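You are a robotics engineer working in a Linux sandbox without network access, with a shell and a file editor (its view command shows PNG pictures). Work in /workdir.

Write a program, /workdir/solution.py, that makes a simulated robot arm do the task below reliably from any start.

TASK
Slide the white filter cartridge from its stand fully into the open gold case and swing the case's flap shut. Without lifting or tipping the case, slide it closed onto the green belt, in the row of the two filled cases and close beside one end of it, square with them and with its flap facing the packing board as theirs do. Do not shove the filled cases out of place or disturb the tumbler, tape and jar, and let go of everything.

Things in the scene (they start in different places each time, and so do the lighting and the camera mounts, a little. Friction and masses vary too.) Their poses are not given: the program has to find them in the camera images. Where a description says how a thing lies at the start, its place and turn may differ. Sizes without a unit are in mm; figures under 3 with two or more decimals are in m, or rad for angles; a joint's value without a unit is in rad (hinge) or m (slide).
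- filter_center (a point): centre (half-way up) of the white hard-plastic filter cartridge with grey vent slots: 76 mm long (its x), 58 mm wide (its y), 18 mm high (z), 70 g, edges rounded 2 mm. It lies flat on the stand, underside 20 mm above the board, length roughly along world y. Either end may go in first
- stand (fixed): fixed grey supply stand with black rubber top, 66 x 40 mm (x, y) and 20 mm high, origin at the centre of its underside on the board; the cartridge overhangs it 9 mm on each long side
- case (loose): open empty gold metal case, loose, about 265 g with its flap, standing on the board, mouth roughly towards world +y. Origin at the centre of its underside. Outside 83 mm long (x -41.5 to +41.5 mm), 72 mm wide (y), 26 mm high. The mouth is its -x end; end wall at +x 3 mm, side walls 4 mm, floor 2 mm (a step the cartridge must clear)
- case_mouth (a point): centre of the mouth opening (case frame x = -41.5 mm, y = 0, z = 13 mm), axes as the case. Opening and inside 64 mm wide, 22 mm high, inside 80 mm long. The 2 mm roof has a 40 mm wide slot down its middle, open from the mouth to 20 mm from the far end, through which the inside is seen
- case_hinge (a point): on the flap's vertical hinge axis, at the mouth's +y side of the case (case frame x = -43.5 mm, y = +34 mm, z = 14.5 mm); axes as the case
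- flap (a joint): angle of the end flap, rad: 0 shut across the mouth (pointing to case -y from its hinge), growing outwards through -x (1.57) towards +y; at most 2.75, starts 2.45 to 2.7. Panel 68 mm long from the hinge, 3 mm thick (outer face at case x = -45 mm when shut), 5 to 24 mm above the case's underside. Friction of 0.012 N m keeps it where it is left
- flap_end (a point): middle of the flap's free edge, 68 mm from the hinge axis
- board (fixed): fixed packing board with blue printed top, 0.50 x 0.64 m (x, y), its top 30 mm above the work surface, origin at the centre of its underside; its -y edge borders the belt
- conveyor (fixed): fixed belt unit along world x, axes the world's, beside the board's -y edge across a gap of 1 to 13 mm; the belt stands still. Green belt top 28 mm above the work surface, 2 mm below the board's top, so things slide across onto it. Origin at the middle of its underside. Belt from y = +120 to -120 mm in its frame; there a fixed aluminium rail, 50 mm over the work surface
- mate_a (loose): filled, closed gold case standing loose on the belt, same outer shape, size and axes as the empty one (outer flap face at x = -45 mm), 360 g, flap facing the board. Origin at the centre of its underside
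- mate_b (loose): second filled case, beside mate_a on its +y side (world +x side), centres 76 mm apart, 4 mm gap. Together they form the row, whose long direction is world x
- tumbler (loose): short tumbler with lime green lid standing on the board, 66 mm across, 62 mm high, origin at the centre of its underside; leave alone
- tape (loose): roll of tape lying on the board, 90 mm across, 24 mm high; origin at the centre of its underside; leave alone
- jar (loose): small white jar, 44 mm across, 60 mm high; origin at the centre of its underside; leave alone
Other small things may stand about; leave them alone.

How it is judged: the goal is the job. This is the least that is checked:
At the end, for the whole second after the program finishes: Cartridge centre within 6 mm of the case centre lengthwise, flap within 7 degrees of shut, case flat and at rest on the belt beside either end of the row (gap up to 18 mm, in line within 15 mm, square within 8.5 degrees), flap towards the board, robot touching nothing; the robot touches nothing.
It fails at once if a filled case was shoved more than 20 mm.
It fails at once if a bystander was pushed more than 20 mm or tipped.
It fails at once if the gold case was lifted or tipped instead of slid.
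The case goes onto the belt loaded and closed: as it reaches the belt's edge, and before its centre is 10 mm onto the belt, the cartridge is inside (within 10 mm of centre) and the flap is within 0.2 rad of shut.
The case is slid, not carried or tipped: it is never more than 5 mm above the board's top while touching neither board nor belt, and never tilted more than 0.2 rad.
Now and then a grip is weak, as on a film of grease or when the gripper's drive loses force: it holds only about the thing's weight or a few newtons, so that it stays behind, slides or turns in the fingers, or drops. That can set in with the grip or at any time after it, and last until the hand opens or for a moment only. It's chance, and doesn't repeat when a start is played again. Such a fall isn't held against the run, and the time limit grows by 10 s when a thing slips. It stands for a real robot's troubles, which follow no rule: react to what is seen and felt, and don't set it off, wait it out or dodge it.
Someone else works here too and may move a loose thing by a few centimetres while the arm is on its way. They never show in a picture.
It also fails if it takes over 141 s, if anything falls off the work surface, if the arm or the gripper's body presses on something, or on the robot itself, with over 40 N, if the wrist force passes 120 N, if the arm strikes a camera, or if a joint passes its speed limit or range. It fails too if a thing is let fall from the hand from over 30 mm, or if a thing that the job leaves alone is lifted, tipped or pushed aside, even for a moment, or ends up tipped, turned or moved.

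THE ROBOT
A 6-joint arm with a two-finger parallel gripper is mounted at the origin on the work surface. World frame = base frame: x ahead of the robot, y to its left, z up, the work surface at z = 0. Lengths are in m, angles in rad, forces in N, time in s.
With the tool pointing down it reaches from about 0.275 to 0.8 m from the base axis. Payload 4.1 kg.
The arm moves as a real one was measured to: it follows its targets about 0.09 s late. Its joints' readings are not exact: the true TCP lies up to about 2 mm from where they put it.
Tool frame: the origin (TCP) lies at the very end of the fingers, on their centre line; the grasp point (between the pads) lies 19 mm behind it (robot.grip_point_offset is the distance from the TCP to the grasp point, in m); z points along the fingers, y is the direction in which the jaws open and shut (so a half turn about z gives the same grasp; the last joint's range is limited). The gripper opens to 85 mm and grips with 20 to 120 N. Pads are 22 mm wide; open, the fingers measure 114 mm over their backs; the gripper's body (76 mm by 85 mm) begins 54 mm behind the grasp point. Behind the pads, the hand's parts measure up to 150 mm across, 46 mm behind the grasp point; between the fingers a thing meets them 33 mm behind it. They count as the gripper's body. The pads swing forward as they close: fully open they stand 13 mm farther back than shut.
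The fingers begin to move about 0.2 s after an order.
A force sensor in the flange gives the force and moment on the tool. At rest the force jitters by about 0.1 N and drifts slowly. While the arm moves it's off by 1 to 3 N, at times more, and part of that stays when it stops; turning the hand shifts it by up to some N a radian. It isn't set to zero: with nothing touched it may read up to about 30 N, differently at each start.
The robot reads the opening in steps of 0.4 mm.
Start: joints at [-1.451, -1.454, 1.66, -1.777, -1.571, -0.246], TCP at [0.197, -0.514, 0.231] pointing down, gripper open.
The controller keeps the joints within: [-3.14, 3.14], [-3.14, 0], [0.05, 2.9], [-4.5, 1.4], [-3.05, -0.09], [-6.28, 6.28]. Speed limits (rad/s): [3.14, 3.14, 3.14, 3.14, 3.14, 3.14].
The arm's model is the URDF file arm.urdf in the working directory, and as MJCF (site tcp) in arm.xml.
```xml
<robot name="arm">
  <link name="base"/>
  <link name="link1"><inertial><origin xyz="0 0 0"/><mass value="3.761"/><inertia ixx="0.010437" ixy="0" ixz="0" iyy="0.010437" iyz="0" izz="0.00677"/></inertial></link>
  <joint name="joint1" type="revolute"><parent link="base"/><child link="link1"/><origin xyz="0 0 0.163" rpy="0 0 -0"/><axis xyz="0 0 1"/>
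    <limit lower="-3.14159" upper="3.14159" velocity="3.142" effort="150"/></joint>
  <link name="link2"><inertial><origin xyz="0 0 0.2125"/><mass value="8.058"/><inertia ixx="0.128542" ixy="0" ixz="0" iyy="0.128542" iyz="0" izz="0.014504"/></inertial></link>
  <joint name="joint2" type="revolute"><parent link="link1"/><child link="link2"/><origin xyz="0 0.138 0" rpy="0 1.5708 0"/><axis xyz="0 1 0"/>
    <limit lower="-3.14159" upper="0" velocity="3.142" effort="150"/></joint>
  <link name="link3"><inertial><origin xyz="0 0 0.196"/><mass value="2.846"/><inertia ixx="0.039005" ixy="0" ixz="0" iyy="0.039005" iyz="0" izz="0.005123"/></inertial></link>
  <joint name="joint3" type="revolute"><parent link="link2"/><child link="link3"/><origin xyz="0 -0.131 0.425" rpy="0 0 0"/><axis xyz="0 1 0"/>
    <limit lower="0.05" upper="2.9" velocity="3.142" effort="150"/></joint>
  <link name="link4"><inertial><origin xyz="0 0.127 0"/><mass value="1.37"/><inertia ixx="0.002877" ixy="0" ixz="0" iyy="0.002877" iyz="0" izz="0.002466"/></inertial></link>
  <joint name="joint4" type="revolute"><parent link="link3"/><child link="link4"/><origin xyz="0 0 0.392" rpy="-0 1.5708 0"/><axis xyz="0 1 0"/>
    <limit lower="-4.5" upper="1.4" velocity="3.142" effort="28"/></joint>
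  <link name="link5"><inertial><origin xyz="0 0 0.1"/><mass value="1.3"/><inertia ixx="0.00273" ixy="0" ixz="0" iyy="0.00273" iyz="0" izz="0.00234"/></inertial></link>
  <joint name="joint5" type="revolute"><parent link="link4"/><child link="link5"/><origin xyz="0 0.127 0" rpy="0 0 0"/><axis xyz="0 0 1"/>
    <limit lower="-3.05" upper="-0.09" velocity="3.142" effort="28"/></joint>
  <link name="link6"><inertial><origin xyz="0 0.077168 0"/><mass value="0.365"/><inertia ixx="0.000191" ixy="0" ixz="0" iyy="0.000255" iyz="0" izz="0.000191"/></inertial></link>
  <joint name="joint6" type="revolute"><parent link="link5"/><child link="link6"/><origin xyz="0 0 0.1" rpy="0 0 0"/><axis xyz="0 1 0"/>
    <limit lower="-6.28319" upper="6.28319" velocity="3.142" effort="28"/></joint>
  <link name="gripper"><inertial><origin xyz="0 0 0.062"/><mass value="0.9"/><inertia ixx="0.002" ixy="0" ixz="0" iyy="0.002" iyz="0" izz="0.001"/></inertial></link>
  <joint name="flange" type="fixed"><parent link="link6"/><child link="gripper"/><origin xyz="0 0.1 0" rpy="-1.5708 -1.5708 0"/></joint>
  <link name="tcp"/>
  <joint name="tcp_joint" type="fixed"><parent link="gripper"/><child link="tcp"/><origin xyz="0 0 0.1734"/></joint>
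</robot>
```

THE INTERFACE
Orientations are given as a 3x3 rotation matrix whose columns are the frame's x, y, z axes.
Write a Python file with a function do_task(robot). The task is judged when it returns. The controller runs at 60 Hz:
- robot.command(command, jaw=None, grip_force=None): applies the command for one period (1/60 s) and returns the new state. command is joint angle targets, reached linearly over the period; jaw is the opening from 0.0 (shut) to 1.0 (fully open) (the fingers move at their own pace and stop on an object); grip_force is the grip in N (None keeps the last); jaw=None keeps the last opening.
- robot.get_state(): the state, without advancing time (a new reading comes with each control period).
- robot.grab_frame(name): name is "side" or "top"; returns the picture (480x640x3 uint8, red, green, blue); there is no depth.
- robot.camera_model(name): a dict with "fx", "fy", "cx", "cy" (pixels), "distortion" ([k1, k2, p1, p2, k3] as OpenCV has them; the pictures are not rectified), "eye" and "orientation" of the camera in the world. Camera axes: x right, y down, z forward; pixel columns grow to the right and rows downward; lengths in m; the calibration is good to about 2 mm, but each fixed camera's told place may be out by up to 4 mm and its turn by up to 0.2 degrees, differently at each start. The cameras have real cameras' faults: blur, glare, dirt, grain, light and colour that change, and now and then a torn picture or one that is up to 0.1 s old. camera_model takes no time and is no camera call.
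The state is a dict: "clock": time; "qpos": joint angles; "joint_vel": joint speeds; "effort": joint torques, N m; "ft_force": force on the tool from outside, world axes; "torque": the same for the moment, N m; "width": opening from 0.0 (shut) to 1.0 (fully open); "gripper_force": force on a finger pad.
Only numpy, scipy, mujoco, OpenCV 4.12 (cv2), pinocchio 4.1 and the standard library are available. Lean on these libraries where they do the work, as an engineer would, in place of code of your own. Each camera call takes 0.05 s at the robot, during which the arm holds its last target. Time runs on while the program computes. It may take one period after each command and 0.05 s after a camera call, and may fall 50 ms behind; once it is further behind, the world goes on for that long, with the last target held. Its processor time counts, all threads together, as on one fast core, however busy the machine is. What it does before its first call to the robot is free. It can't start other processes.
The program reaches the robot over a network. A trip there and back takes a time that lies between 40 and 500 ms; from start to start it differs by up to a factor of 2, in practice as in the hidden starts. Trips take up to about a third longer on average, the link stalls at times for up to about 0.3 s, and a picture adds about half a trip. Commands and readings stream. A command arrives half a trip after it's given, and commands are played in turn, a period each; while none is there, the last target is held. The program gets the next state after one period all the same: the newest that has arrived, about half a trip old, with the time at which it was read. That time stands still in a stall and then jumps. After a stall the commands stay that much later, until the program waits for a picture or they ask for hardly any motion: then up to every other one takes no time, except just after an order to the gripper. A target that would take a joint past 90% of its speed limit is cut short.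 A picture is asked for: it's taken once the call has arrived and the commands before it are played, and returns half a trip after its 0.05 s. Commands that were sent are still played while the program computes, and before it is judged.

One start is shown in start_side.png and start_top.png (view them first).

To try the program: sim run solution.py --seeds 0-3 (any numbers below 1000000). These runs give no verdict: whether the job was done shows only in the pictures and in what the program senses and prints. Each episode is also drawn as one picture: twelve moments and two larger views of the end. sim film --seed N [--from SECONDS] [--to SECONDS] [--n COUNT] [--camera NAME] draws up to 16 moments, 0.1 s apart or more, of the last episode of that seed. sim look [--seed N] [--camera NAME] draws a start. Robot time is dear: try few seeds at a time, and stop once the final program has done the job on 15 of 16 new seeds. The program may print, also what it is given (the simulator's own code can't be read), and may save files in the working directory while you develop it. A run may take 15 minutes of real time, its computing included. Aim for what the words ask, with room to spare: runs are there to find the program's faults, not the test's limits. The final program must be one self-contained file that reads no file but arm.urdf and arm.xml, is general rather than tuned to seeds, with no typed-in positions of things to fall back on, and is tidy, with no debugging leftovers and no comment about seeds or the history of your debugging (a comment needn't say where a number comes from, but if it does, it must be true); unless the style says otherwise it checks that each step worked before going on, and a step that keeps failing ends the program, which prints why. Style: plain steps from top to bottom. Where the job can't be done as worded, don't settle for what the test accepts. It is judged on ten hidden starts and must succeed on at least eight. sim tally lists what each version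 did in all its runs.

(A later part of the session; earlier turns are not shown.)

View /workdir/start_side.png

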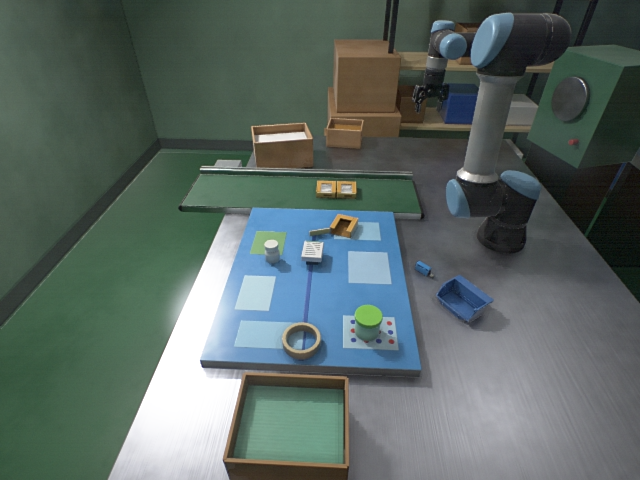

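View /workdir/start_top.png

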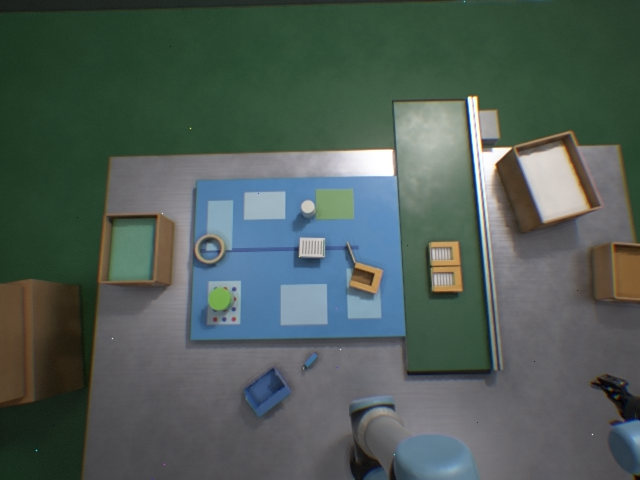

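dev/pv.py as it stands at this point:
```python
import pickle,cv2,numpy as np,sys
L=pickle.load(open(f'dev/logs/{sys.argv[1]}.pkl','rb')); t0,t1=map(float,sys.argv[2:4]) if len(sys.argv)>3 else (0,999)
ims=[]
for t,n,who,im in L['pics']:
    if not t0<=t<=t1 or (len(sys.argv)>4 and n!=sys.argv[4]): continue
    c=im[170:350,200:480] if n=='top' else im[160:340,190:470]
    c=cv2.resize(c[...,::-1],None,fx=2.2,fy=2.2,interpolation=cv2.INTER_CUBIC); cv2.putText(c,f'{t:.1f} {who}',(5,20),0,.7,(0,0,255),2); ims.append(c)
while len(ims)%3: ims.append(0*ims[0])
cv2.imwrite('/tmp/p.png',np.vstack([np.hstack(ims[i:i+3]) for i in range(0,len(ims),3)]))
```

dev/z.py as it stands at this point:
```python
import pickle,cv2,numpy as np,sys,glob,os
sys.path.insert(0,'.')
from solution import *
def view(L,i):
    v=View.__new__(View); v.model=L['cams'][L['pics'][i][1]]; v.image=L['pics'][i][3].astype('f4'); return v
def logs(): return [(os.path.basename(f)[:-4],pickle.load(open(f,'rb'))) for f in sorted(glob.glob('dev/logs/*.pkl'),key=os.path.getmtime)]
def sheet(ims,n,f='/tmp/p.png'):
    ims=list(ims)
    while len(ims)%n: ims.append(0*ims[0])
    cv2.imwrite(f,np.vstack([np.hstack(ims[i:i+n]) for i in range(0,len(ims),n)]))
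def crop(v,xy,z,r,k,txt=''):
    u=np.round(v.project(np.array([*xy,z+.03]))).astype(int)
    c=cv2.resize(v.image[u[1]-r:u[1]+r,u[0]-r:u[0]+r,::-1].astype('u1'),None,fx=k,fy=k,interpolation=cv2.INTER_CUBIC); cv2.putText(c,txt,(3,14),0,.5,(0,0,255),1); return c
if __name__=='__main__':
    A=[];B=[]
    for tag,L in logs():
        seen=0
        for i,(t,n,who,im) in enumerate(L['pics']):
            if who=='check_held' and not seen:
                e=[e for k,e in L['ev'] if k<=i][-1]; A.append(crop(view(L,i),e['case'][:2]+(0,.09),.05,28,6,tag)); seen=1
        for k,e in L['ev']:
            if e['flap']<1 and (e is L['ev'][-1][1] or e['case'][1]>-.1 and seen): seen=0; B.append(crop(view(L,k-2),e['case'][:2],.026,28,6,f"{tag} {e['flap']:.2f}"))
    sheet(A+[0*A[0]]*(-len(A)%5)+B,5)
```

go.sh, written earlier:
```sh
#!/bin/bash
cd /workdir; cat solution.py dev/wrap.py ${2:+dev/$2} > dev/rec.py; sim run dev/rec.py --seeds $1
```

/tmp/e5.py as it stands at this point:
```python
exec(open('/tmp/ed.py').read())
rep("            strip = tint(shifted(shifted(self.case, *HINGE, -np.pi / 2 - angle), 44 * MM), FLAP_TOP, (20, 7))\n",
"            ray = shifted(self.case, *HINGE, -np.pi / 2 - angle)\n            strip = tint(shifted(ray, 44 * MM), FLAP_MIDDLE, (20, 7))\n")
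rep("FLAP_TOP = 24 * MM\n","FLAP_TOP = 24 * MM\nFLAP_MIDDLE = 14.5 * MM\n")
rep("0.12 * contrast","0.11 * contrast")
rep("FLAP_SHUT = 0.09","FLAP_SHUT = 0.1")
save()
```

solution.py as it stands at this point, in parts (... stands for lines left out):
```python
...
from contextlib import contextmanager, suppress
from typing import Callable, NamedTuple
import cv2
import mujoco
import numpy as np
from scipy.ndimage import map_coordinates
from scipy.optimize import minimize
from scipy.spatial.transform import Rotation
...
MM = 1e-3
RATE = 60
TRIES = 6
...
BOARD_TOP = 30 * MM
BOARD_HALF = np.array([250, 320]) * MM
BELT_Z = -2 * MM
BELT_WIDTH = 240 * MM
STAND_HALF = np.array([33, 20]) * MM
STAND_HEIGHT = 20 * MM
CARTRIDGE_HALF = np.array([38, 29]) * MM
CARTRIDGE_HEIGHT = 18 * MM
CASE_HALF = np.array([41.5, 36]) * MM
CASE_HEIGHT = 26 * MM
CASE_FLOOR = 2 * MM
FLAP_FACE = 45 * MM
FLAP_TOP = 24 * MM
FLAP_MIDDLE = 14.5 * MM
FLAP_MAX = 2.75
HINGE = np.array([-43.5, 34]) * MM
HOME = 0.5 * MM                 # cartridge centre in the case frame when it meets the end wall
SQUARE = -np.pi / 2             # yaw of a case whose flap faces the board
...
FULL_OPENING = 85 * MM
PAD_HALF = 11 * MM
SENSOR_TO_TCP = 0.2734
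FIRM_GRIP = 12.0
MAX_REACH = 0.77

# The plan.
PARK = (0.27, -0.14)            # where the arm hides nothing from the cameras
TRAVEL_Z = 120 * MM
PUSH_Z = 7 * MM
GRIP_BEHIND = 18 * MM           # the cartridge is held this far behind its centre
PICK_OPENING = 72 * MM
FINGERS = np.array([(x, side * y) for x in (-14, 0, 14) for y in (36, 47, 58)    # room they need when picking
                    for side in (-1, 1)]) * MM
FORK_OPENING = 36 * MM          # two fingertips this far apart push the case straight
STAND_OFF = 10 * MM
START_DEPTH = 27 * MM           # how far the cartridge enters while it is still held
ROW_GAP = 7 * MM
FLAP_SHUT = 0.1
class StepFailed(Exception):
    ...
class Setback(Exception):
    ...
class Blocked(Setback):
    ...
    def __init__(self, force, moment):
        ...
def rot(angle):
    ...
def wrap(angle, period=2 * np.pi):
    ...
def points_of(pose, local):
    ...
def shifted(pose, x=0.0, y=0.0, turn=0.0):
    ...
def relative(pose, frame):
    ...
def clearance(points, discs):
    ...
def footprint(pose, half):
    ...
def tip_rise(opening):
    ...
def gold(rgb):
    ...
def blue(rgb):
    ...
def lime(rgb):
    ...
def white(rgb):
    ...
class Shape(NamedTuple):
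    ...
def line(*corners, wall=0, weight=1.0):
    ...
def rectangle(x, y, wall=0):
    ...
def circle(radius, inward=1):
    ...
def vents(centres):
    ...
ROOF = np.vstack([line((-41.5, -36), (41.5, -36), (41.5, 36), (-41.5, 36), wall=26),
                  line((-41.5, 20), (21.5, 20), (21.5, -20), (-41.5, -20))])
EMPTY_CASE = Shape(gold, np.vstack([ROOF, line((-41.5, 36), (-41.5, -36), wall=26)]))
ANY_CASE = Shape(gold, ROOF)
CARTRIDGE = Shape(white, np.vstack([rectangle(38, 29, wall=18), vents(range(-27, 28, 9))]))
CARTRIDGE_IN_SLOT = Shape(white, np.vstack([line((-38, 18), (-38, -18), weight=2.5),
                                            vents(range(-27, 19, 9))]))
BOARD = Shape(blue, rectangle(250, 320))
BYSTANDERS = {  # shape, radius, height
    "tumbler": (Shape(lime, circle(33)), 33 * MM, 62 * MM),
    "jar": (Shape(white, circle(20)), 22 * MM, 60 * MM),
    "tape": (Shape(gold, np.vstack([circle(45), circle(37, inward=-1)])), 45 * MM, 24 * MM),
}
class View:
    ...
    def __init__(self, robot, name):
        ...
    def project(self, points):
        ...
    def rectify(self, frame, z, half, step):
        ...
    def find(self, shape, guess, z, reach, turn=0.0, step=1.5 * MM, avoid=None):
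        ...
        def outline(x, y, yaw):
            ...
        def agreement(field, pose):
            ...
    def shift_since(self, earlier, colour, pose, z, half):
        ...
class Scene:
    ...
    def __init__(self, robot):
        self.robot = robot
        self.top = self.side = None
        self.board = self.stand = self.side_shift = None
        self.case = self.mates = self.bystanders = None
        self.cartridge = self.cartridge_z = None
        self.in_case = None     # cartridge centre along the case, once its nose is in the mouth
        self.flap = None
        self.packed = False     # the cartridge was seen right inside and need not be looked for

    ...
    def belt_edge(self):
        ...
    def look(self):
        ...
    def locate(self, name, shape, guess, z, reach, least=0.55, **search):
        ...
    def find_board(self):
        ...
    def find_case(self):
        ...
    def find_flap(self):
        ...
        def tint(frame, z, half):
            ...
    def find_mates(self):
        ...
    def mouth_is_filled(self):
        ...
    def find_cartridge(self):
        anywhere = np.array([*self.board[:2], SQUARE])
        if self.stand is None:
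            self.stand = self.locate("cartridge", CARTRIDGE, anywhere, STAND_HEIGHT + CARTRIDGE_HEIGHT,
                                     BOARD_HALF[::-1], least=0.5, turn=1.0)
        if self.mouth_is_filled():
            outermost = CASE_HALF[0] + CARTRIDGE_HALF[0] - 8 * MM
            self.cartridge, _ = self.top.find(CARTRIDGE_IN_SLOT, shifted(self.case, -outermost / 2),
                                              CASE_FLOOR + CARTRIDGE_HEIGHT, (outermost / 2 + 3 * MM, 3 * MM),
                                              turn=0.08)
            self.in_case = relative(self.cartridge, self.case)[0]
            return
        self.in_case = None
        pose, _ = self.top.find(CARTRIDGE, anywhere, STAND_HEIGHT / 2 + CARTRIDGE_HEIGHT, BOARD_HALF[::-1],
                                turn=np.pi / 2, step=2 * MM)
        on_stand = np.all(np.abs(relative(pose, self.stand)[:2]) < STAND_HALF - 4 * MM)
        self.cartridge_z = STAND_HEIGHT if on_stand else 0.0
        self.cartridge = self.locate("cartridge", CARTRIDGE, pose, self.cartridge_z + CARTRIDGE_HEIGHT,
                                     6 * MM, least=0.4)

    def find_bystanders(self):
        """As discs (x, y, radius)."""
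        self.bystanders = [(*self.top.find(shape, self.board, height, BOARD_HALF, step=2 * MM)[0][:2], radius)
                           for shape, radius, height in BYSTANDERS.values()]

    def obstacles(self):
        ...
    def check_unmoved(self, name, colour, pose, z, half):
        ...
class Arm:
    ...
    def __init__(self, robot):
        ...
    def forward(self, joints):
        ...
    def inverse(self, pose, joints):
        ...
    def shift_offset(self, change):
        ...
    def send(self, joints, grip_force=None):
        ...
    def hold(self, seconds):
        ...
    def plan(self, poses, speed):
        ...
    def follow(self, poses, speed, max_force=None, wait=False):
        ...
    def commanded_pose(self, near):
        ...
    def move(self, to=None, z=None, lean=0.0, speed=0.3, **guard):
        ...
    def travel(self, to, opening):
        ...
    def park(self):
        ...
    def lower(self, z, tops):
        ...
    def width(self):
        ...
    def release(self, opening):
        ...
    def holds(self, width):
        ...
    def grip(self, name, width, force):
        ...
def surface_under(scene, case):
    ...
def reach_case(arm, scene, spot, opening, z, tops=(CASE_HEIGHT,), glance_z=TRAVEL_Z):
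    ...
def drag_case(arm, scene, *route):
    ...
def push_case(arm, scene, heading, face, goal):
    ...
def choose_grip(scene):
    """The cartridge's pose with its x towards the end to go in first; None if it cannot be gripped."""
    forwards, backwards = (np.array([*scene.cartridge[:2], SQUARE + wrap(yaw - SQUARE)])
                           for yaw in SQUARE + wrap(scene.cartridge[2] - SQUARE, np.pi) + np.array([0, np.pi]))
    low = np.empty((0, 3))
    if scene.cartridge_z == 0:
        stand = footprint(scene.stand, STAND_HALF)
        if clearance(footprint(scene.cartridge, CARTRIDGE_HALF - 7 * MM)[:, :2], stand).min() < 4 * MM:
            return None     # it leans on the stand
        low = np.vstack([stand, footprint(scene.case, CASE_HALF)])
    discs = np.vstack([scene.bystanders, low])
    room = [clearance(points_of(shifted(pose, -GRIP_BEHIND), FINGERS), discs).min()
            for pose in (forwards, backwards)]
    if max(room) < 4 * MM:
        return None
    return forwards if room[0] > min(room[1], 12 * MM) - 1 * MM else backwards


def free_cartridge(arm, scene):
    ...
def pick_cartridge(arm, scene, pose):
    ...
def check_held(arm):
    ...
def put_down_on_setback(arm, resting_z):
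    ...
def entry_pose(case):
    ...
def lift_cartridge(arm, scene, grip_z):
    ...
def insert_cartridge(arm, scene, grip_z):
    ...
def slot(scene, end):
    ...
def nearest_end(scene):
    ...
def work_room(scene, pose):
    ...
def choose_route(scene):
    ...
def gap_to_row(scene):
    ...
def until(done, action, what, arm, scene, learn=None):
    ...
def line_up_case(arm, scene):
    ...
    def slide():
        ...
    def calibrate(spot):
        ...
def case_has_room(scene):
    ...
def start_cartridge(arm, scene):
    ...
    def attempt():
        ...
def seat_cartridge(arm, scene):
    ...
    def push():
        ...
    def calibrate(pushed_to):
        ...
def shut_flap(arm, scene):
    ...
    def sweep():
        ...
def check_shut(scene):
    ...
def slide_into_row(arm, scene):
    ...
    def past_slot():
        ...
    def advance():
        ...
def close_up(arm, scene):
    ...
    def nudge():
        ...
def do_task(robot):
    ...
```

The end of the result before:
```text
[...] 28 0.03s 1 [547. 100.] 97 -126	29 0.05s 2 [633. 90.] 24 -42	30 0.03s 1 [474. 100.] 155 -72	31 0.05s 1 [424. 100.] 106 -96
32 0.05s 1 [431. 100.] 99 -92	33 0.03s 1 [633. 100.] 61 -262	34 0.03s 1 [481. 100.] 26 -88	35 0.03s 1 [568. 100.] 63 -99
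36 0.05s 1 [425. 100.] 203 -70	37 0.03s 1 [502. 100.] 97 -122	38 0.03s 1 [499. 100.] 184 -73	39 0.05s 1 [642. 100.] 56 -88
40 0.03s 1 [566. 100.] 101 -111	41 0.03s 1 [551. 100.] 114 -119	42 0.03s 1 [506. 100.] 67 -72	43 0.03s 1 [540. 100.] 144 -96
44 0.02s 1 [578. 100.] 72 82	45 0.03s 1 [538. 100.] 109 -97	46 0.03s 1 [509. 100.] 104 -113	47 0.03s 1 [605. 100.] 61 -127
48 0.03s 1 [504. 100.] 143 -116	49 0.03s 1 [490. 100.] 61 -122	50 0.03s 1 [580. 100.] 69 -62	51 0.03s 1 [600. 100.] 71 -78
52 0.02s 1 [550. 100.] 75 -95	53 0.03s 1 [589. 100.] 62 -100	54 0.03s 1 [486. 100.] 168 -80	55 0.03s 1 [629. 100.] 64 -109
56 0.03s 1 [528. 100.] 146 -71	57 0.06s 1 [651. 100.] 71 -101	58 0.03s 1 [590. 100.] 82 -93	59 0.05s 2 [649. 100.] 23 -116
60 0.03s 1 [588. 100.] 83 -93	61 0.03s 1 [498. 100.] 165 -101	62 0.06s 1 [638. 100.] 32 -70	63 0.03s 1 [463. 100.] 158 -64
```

```bash
cd /workdir; cat > /tmp/e7.py <<'E'
exec(open('/tmp/ed.py').read())
rep("(36, 47, 58)","(36, 45, 55)"); rep("if max(room) < 4 * MM:","if max(room) < 0:"); rep("min(room[1], 12 * MM)","min(room[1], 15 * MM)")
save()
E
python3 /tmp/e7.py; cat > dev/inj1.py <<'E'

_J = dict(off=False, drop=False, n=0, from_=None)
_so3, _send = Arm.shift_offset, Arm.send
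def _so4(self, c):
    if not _J['off'] and BAD: _J['off'] = True; c = c + (BAD * (1 if _LOG['cams']['top']['eye'][0] * 1e5 % 2 < 1 else -1), 0)
    _so3(self, c)
def _send2(self, joints, grip_force=None):
    if not _J['drop'] and self.opening == 0 and abs(self.width - .057) < .002 and self.state['gripper_force'] > 12:
        p = self.forward(joints)[0]
        if _J['from_'] is None: _J['from_'] = p
        if np.linalg.norm((p - _J['from_'])[:2]) > AT: _J['drop'] = True; _J['n'] = 20; _say('DROP')
    if _J['n'] > 0:
        _J['n'] -= 1; self.opening = .064; _send(self, joints, grip_force); self.opening = 0.0
    else: _send(self, joints, grip_force)
Arm.shift_offset, Arm.send = _so4, _send2
BAD, AT = 0.009, 0.001
E
dev/go.sh 10 inj1.py; dev/go.sh 38 inj1.py
```

```text
seed 10: ran (93.22 s, 3.59 s of it while the program computed)
  peaks (forces smoothed over 0.04 s; joint_speed as a share of its limit): {'wrist_N': 40.35, 'joint_speed': 0.57}
  printed:
    [   1.8] case (524.2 58.3 -78.6) flap 2.70 cart (556.5 300.8 -89.7) in None row (437.0 -230.0) (514.3 -230.2) ESE[0.97] ASE[0.95, 0.94] CGE[0.95, 0.9, 0.95]
    [   1.8]     offset [8.7 2.9]
    [   6.7]     offset [3.8 1.9]
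    lining up the case: the hand met something (9 N)
    [  10.3] case (524.2 58.4 -78.6) flap 2.70 cart (556.5 300.8 -89.7) in None row (437.1 -229.9) (514.3 -230.2) ESE[0.97] ASE[0.95, 0.94] CGE[0.9, 0.95]
    [  23.0] case (596.2 -0.2 -90.5) flap 2.70 cart (556.5 300.8 -89.7) in None row (437.0 -230.0) (514.3 -230.2) ESE[0.97] ASE[0.94, 0.94] CGE[0.9, 0.95]
    [  23.0]     offset [0.8 1.9]
    [  29.8] DROP
    starting the cartridge: the cartridge has slipped
    [  37.4] case (596.2 -0.2 -90.5) flap 2.70 cart (560.5 282.1 -91.9) in None row (437.0 -230.0) (514.2 -230.2) ESE[0.97] ASE[0.94, 0.94] CGE[0.91, 0.95]
    [  47.1]     insert_cartridge (0.1 -0.1 -0.0) 0.97
    [  54.5] case (596.2 -0.3 -90.4) flap 2.70 cart (597.2 53.2 -90.2) in -53.5 row (437.0 -230.0) (514.3 -230.3) ESE[0.93] ASE[0.94, 0.94] COT[0.95]
    [  65.8] case (596.3 -8.0 -90.8) flap 2.70 cart (596.3 -7.8 -90.9) in -0.2 row (437.0 -230.0) (514.3 -230.2) ASE[0.95, 0.95, 0.94] COT[0.79]
    [  65.8]     offset [0.8 1. ]
    [  77.8] case (596.3 -9.1 -90.3) flap 0.00 cart (596.3 -7.8 -90.9) in -0.2 row (437.0 -230.0) (514.3 -230.3) ASE[0.97, 0.95, 0.94]
    [  91.7] case (595.4 -231.0 -90.0) flap 0.00 cart (596.3 -7.8 -90.9) in -0.2 row (437.0 -229.9) (514.2 -230.3) ASE[0.97, 0.95, 0.91]
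    Done: the case is loaded, shut and in the row.
    log 4236327
seed 10 drawn, picture: /workdir/pics/film_17_10.png
1 run
seed 38: ran (116.24 s, 4.52 s of it while the program computed)
  peaks (forces smoothed over 0.04 s; joint_speed as a share of its limit): {'wrist_N': 48.14, 'joint_speed': 0.57}; upsets: ['case was moved 34 mm at 3.7 s']
  printed:
    [   2.0] case (404.8 142.7 -86.6) flap 2.61 cart (579.1 397.2 -72.3) in None row (565.9 -218.9) (643.4 -218.9) ESE[0.92] ASE[0.96, 0.78] CGE[0.92, 0.87, 0.92]
    [   2.0]     offset [6.9 0.8]
    [   5.2]     glance 34.1
    lining up the case: the case has been moved
    [   9.1] case (409.3 109.4 -86.7) flap 2.61 cart (579.1 397.2 -72.4) in None row (565.9 -218.8) (643.4 -218.9) ESE[0.9] ASE[0.95, 0.78] CGE[0.87, 0.91]
    [  13.3]     offset [1.9 0.5]
    lining up the case: the hand met something (11 N)
    [  17.0] case (409.3 109.4 -86.7) flap 2.61 cart (579.0 397.2 -72.4) in None row (565.9 -218.9) (643.4 -218.9) ESE[0.89] ASE[0.96, 0.78] CGE[0.87, 0.91]
    [  30.6] case (489.5 1.8 -90.2) flap 2.61 cart (579.0 397.2 -72.4) in None row (565.9 -218.9) (643.4 -218.9) ESE[0.91] ASE[0.96, 0.78] CGE[0.87, 0.91]
    [  30.6]     offset [-0.7  0.5]
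    [  37.9] DROP
    starting the cartridge: the cartridge has slipped
    [  45.9] case (489.6 1.8 -90.2) flap 2.61 cart (508.5 349.6 -71.0) in None row (565.9 -218.9) (643.4 -218.9) ESE[0.9] ASE[0.96, 0.78] CGE[0.56, 0.56]
    [  48.9]     glance 2.8
    [  58.7]     insert_cartridge (-0.0 -0.0 0.0) 0.92
    [  66.0] case (489.7 2.1 -90.6) flap 2.58 cart (491.7 56.2 -93.0) in -54.1 row (565.9 -218.9) (643.3 -218.9) ESE[0.81] ASE[0.96, 0.78] COT[0.35]
    [  77.3] case (489.4 -4.4 -90.7) flap 2.58 cart (489.8 35.1 -91.0) in -39.5 row (565.9 -218.9) (643.4 -218.9) ASE[0.95, 0.96, 0.78] COT[0.33]
    [  88.5] case (489.0 -11.1 -91.1) flap 2.58 cart (487.4 -10.3 -92.3) in -0.8 row (565.9 -218.9) (643.4 -218.9) ASE[0.95, 0.96, 0.78] COT[0.36]
    [  88.5]     offset [-0.7 -2.1]
    [ 100.7] case (489.2 -13.0 -90.8) flap 0.00 cart (487.4 -10.3 -92.3) in -0.8 row (565.9 -218.9) (643.4 -218.9) ASE[0.96, 0.96, 0.78]
    [ 114.6] case (488.6 -220.3 -90.9) flap 0.00 cart (487.4 -10.3 -92.3) in -0.8 row (566.5 -218.8) (643.4 -218.9) ASE[0.96, 0.78, 0.86]
    Done: the case is loaded, shut and in the row.
    log 3962900
seed 38 drawn, picture: /workdir/pics/film_18_38.png
1 run
```

```bash
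cd /workdir; python3 dev/pv.py 3962900 40 101 top
```

View /tmp/p.png

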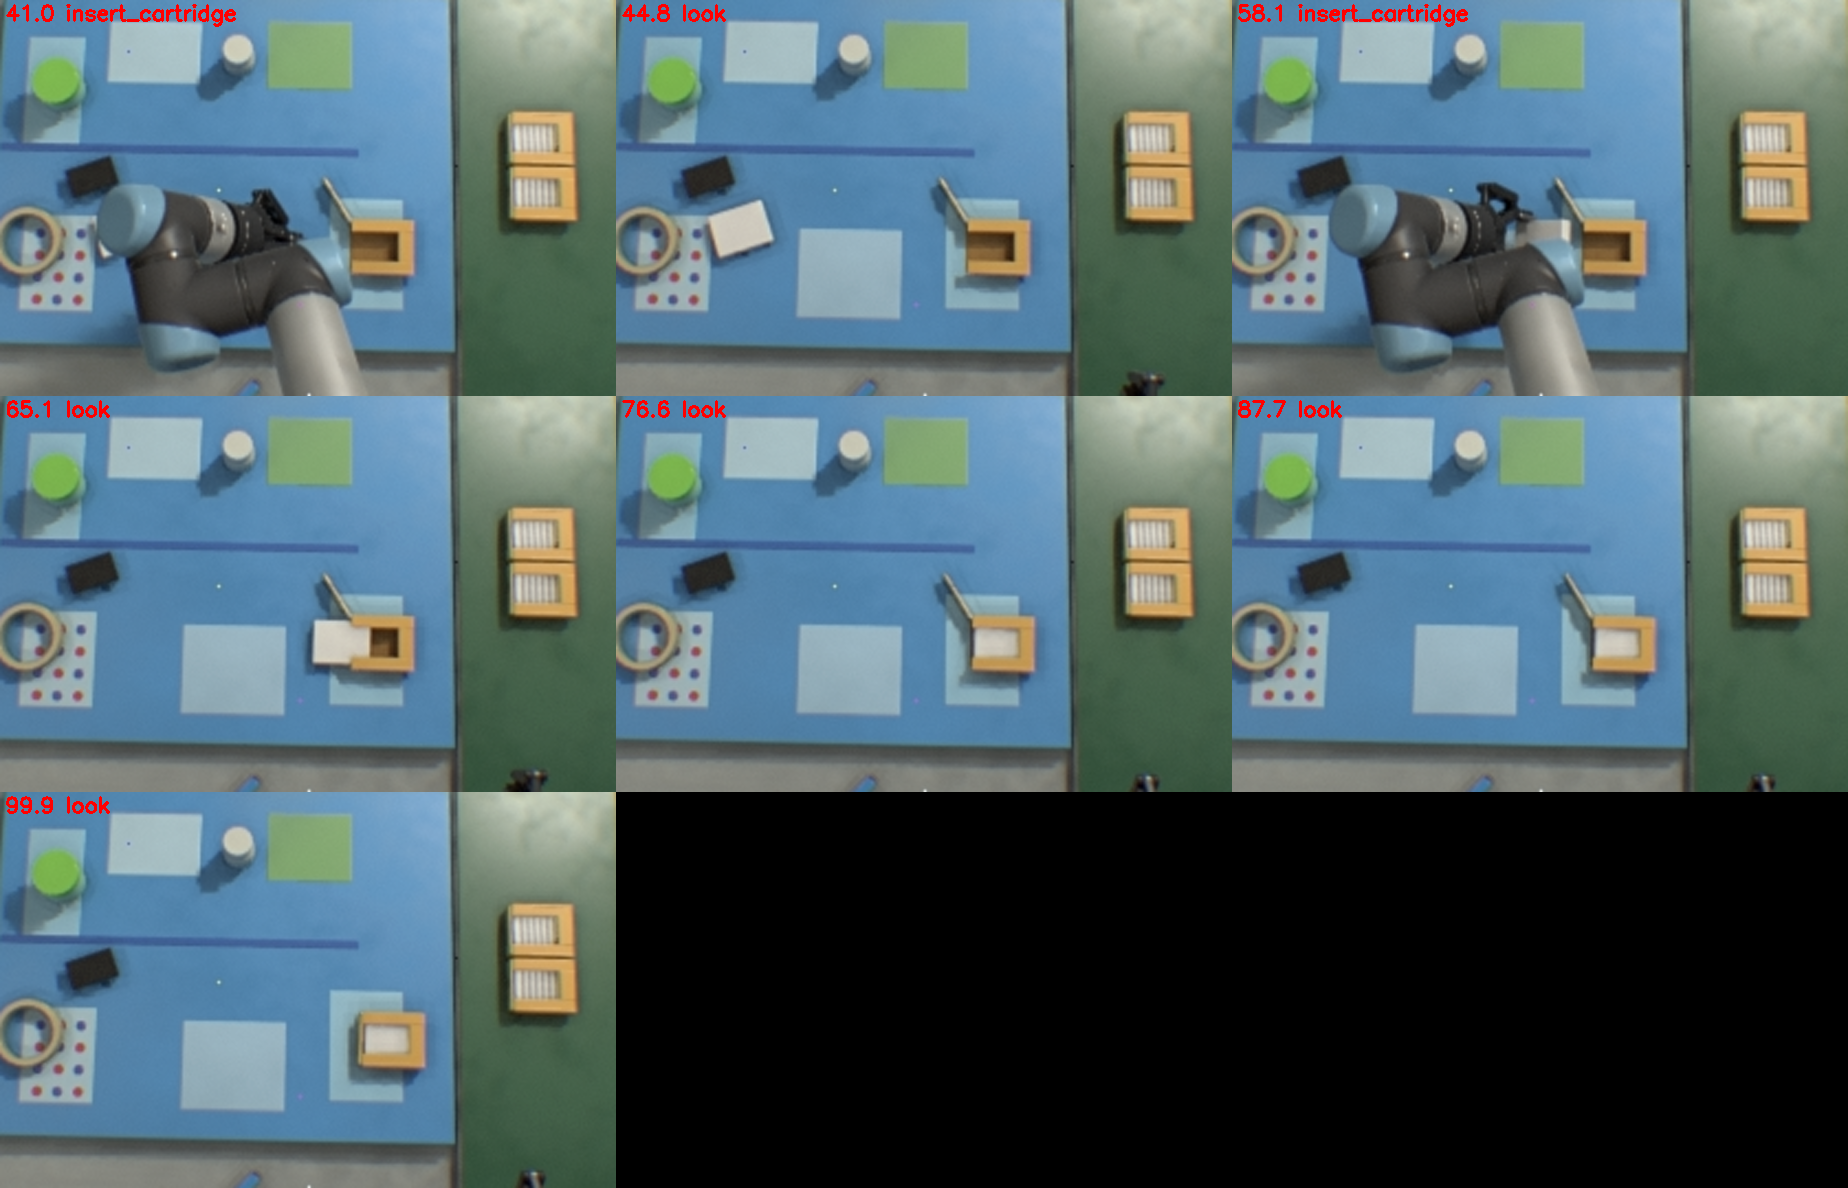

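```bash
cd /workdir; cat > /tmp/e8.py <<'E'
exec(open('/tmp/ed.py').read())
a=s.index("            outermost = CASE_HALF[0]"); b=s.index("        self.in_case = None\n        pose, _")
s=s[:a]+"            self.find_cartridge_in_case()\n            return\n"+s[b:]
rep('''    def find_bystanders(''','''    def find_cartridge_in_case(self):
        """An edge printed on the board can pass for the cartridge's tail, so a near tie goes to home."""
        z, half_range = CASE_FLOOR + CARTRIDGE_HEIGHT, (CASE_HALF[0] + CARTRIDGE_HALF[0] - 8 * MM) / 2
        home, home_score = self.top.find(CARTRIDGE_IN_SLOT, self.case, z, 3 * MM, turn=0.08)
        out, out_score = self.top.find(CARTRIDGE_IN_SLOT, shifted(self.case, -half_range), z,
                                       (half_range, 3 * MM), turn=0.08)
        self.cartridge = home if home_score > out_score - 0.1 else out
        self.in_case = relative(self.cartridge, self.case)[0]

    def find_bystanders(''')
save()
E
python3 /tmp/e8.py; cat > dev/t7.py <<'E'
import sys; sys.path.insert(0,'dev')
from z import *
for tag,L in logs():
    out=[]
    for k,e in L['ev']:
        if e['in_case'] is None or e['flap']<2: continue
        s=Scene(None); s.top=view(L,k-2); s.case=e['case']; s.find_cartridge_in_case()
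        out.append('%.1f->%.1f (%.2f)'%(e['in_case']*1e3,s.in_case*1e3,s.top.find(CARTRIDGE_IN_SLOT,s.case,.02,3*MM,turn=.08)[1]))
    print(tag,*out)
E
python3 dev/t7.py; sed 's/^BAD, AT = .*/BAD, AT = 0, 0.014\ndef seat_cartridge(a, s): raise StepFailed("test ends")/' dev/inj1.py > dev/inj2.py; dev/go.sh 10 inj2.py;  sed -i 's/0, 0.014/0, 0.004/' dev/inj2.py; dev/go.sh 1 inj2.py
```

```text
3880938 -53.5->-53.5 (0.11) 0.1->0.1 (0.78)
3971327 -53.3->-53.3 (0.23) 0.3->0.3 (0.87)
3886120 -53.9->-53.9 (0.12) 0.5->0.5 (0.91)
3979494 -53.4->-53.4 (0.13) -0.3->-0.3 (0.63)
4110427
4069916 -54.2->-54.2 (0.06) -0.6->-0.6 (0.67)
4191526 -53.4->-53.4 (0.23) -0.1->-0.2 (0.87)
3950341 -54.8->-54.8 (0.17) 0.6->0.6 (0.87)
4077666 -53.9->-53.9 (0.21) 0.1->0.1 (0.78)
3961439 -53.7->-53.7 (0.18) -0.1->-0.1 (0.81)
4236327 -53.5->-53.5 (0.20) -0.2->-0.2 (0.75)
3962900 -54.1->-54.1 (0.00) -39.5->-0.3 (0.34) -0.8->-0.8 (0.35)
seed 10: ran (76.38 s, 3.57 s of it while the program computed)
  peaks (forces smoothed over 0.04 s; joint_speed as a share of its limit): {'wrist_N': 8.56, 'joint_speed': 0.57}
  printed:
    [   1.8] case (524.2 58.3 -78.6) flap 2.70 cart (556.5 300.8 -89.7) in None row (437.0 -230.0) (514.3 -230.2) ESE[0.97] ASE[0.95, 0.94] CGE[0.95, 0.9, 0.95]
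    [   1.8]     offset [-0.3  2.9]
    [  15.4] case (592.3 -0.8 -89.8) flap 2.70 cart (556.5 300.8 -89.7) in None row (437.1 -230.0) (514.3 -230.3) ESE[0.97] ASE[0.94, 0.94] CGE[0.9, 0.95]
    [  15.4]     offset [0.6 2.9]
    starting the cartridge: the cartridge has slipped
    [  28.8] case (592.3 -0.8 -89.8) flap 2.70 cart (557.7 300.5 -90.5) in None row (437.1 -230.0) (514.3 -230.2) ESE[0.97] ASE[0.94, 0.94] CGE[0.91, 0.95]
    [  35.8] DROP
    starting the cartridge: the cartridge has slipped
    [  43.2] case (592.3 -0.8 -89.7) flap 2.70 cart (566.9 247.6 -93.7) in None row (437.1 -229.9) (514.3 -230.2) ESE[0.97] ASE[0.94, 0.94] CGE[0.75, 0.8]
    [  55.3] case (592.3 -0.8 -89.8) flap 2.70 cart (563.0 223.3 -94.4) in None row (437.0 -230.0) (514.3 -230.3) ESE[0.97] ASE[0.95, 0.94] CGE[0.92, 0.95]
    [  67.7]     insert_cartridge (0.0 -0.0 -0.0) 0.97
    [  74.8] case (592.3 -0.4 -89.9) flap 2.70 cart (590.1 55.2 -91.2) in -55.6 row (437.0 -230.0) (514.3 -230.2) ESE[0.85] ASE[0.95, 0.94] COT[0.25, 0.77]
    Stopped: test ends
    log 4236327
seed 10 drawn, picture: /workdir/pics/film_19_10.png
1 run
seed 1: ran (54.09 s, 2.55 s of it while the program computed)
  peaks (forces smoothed over 0.04 s; joint_speed as a share of its limit): {'wrist_N': 11.81, 'joint_speed': 0.56}
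  printed:
    [   2.4] case (467.9 42.4 -106.1) flap 2.58 cart (427.9 192.4 -98.2) in None row (642.6 -217.7) (719.1 -217.5) ESE[0.97] ASE[0.96, 0.76] CGE[0.9, 0.88, 0.9]
    [   2.4]     offset [ 1.6 -2.8]
    [  17.3] case (561.6 8.0 -90.0) flap 2.58 cart (428.0 192.4 -98.1) in None row (642.6 -217.8) (719.1 -217.6) ESE[0.97] ASE[0.96, 0.76] CGE[0.88, 0.9]
    [  17.3]     offset [ 3.6 -2.8]
    [  24.7] DROP
    starting the cartridge: the cartridge has slipped
    [  32.5] case (561.6 8.0 -90.0) flap 2.58 cart (529.1 140.2 -91.8) in None row (642.6 -217.8) (719.1 -217.6) ESE[0.97] ASE[0.97, 0.76] CGE[0.91, 0.96]
    [  44.6]     insert_cartridge (-0.0 -0.1 -0.2) 0.97
    [  52.5] case (561.5 8.1 -89.9) flap 2.61 cart (563.7 61.6 -90.7) in -53.5 row (642.6 -217.8) (719.1 -217.6) ESE[0.93] ASE[0.96, 0.76] COT[0.13, 0.94]
    Stopped: test ends
    log 3880938
seed 1 drawn, picture: /workdir/pics/film_20_1.png
1 run
```

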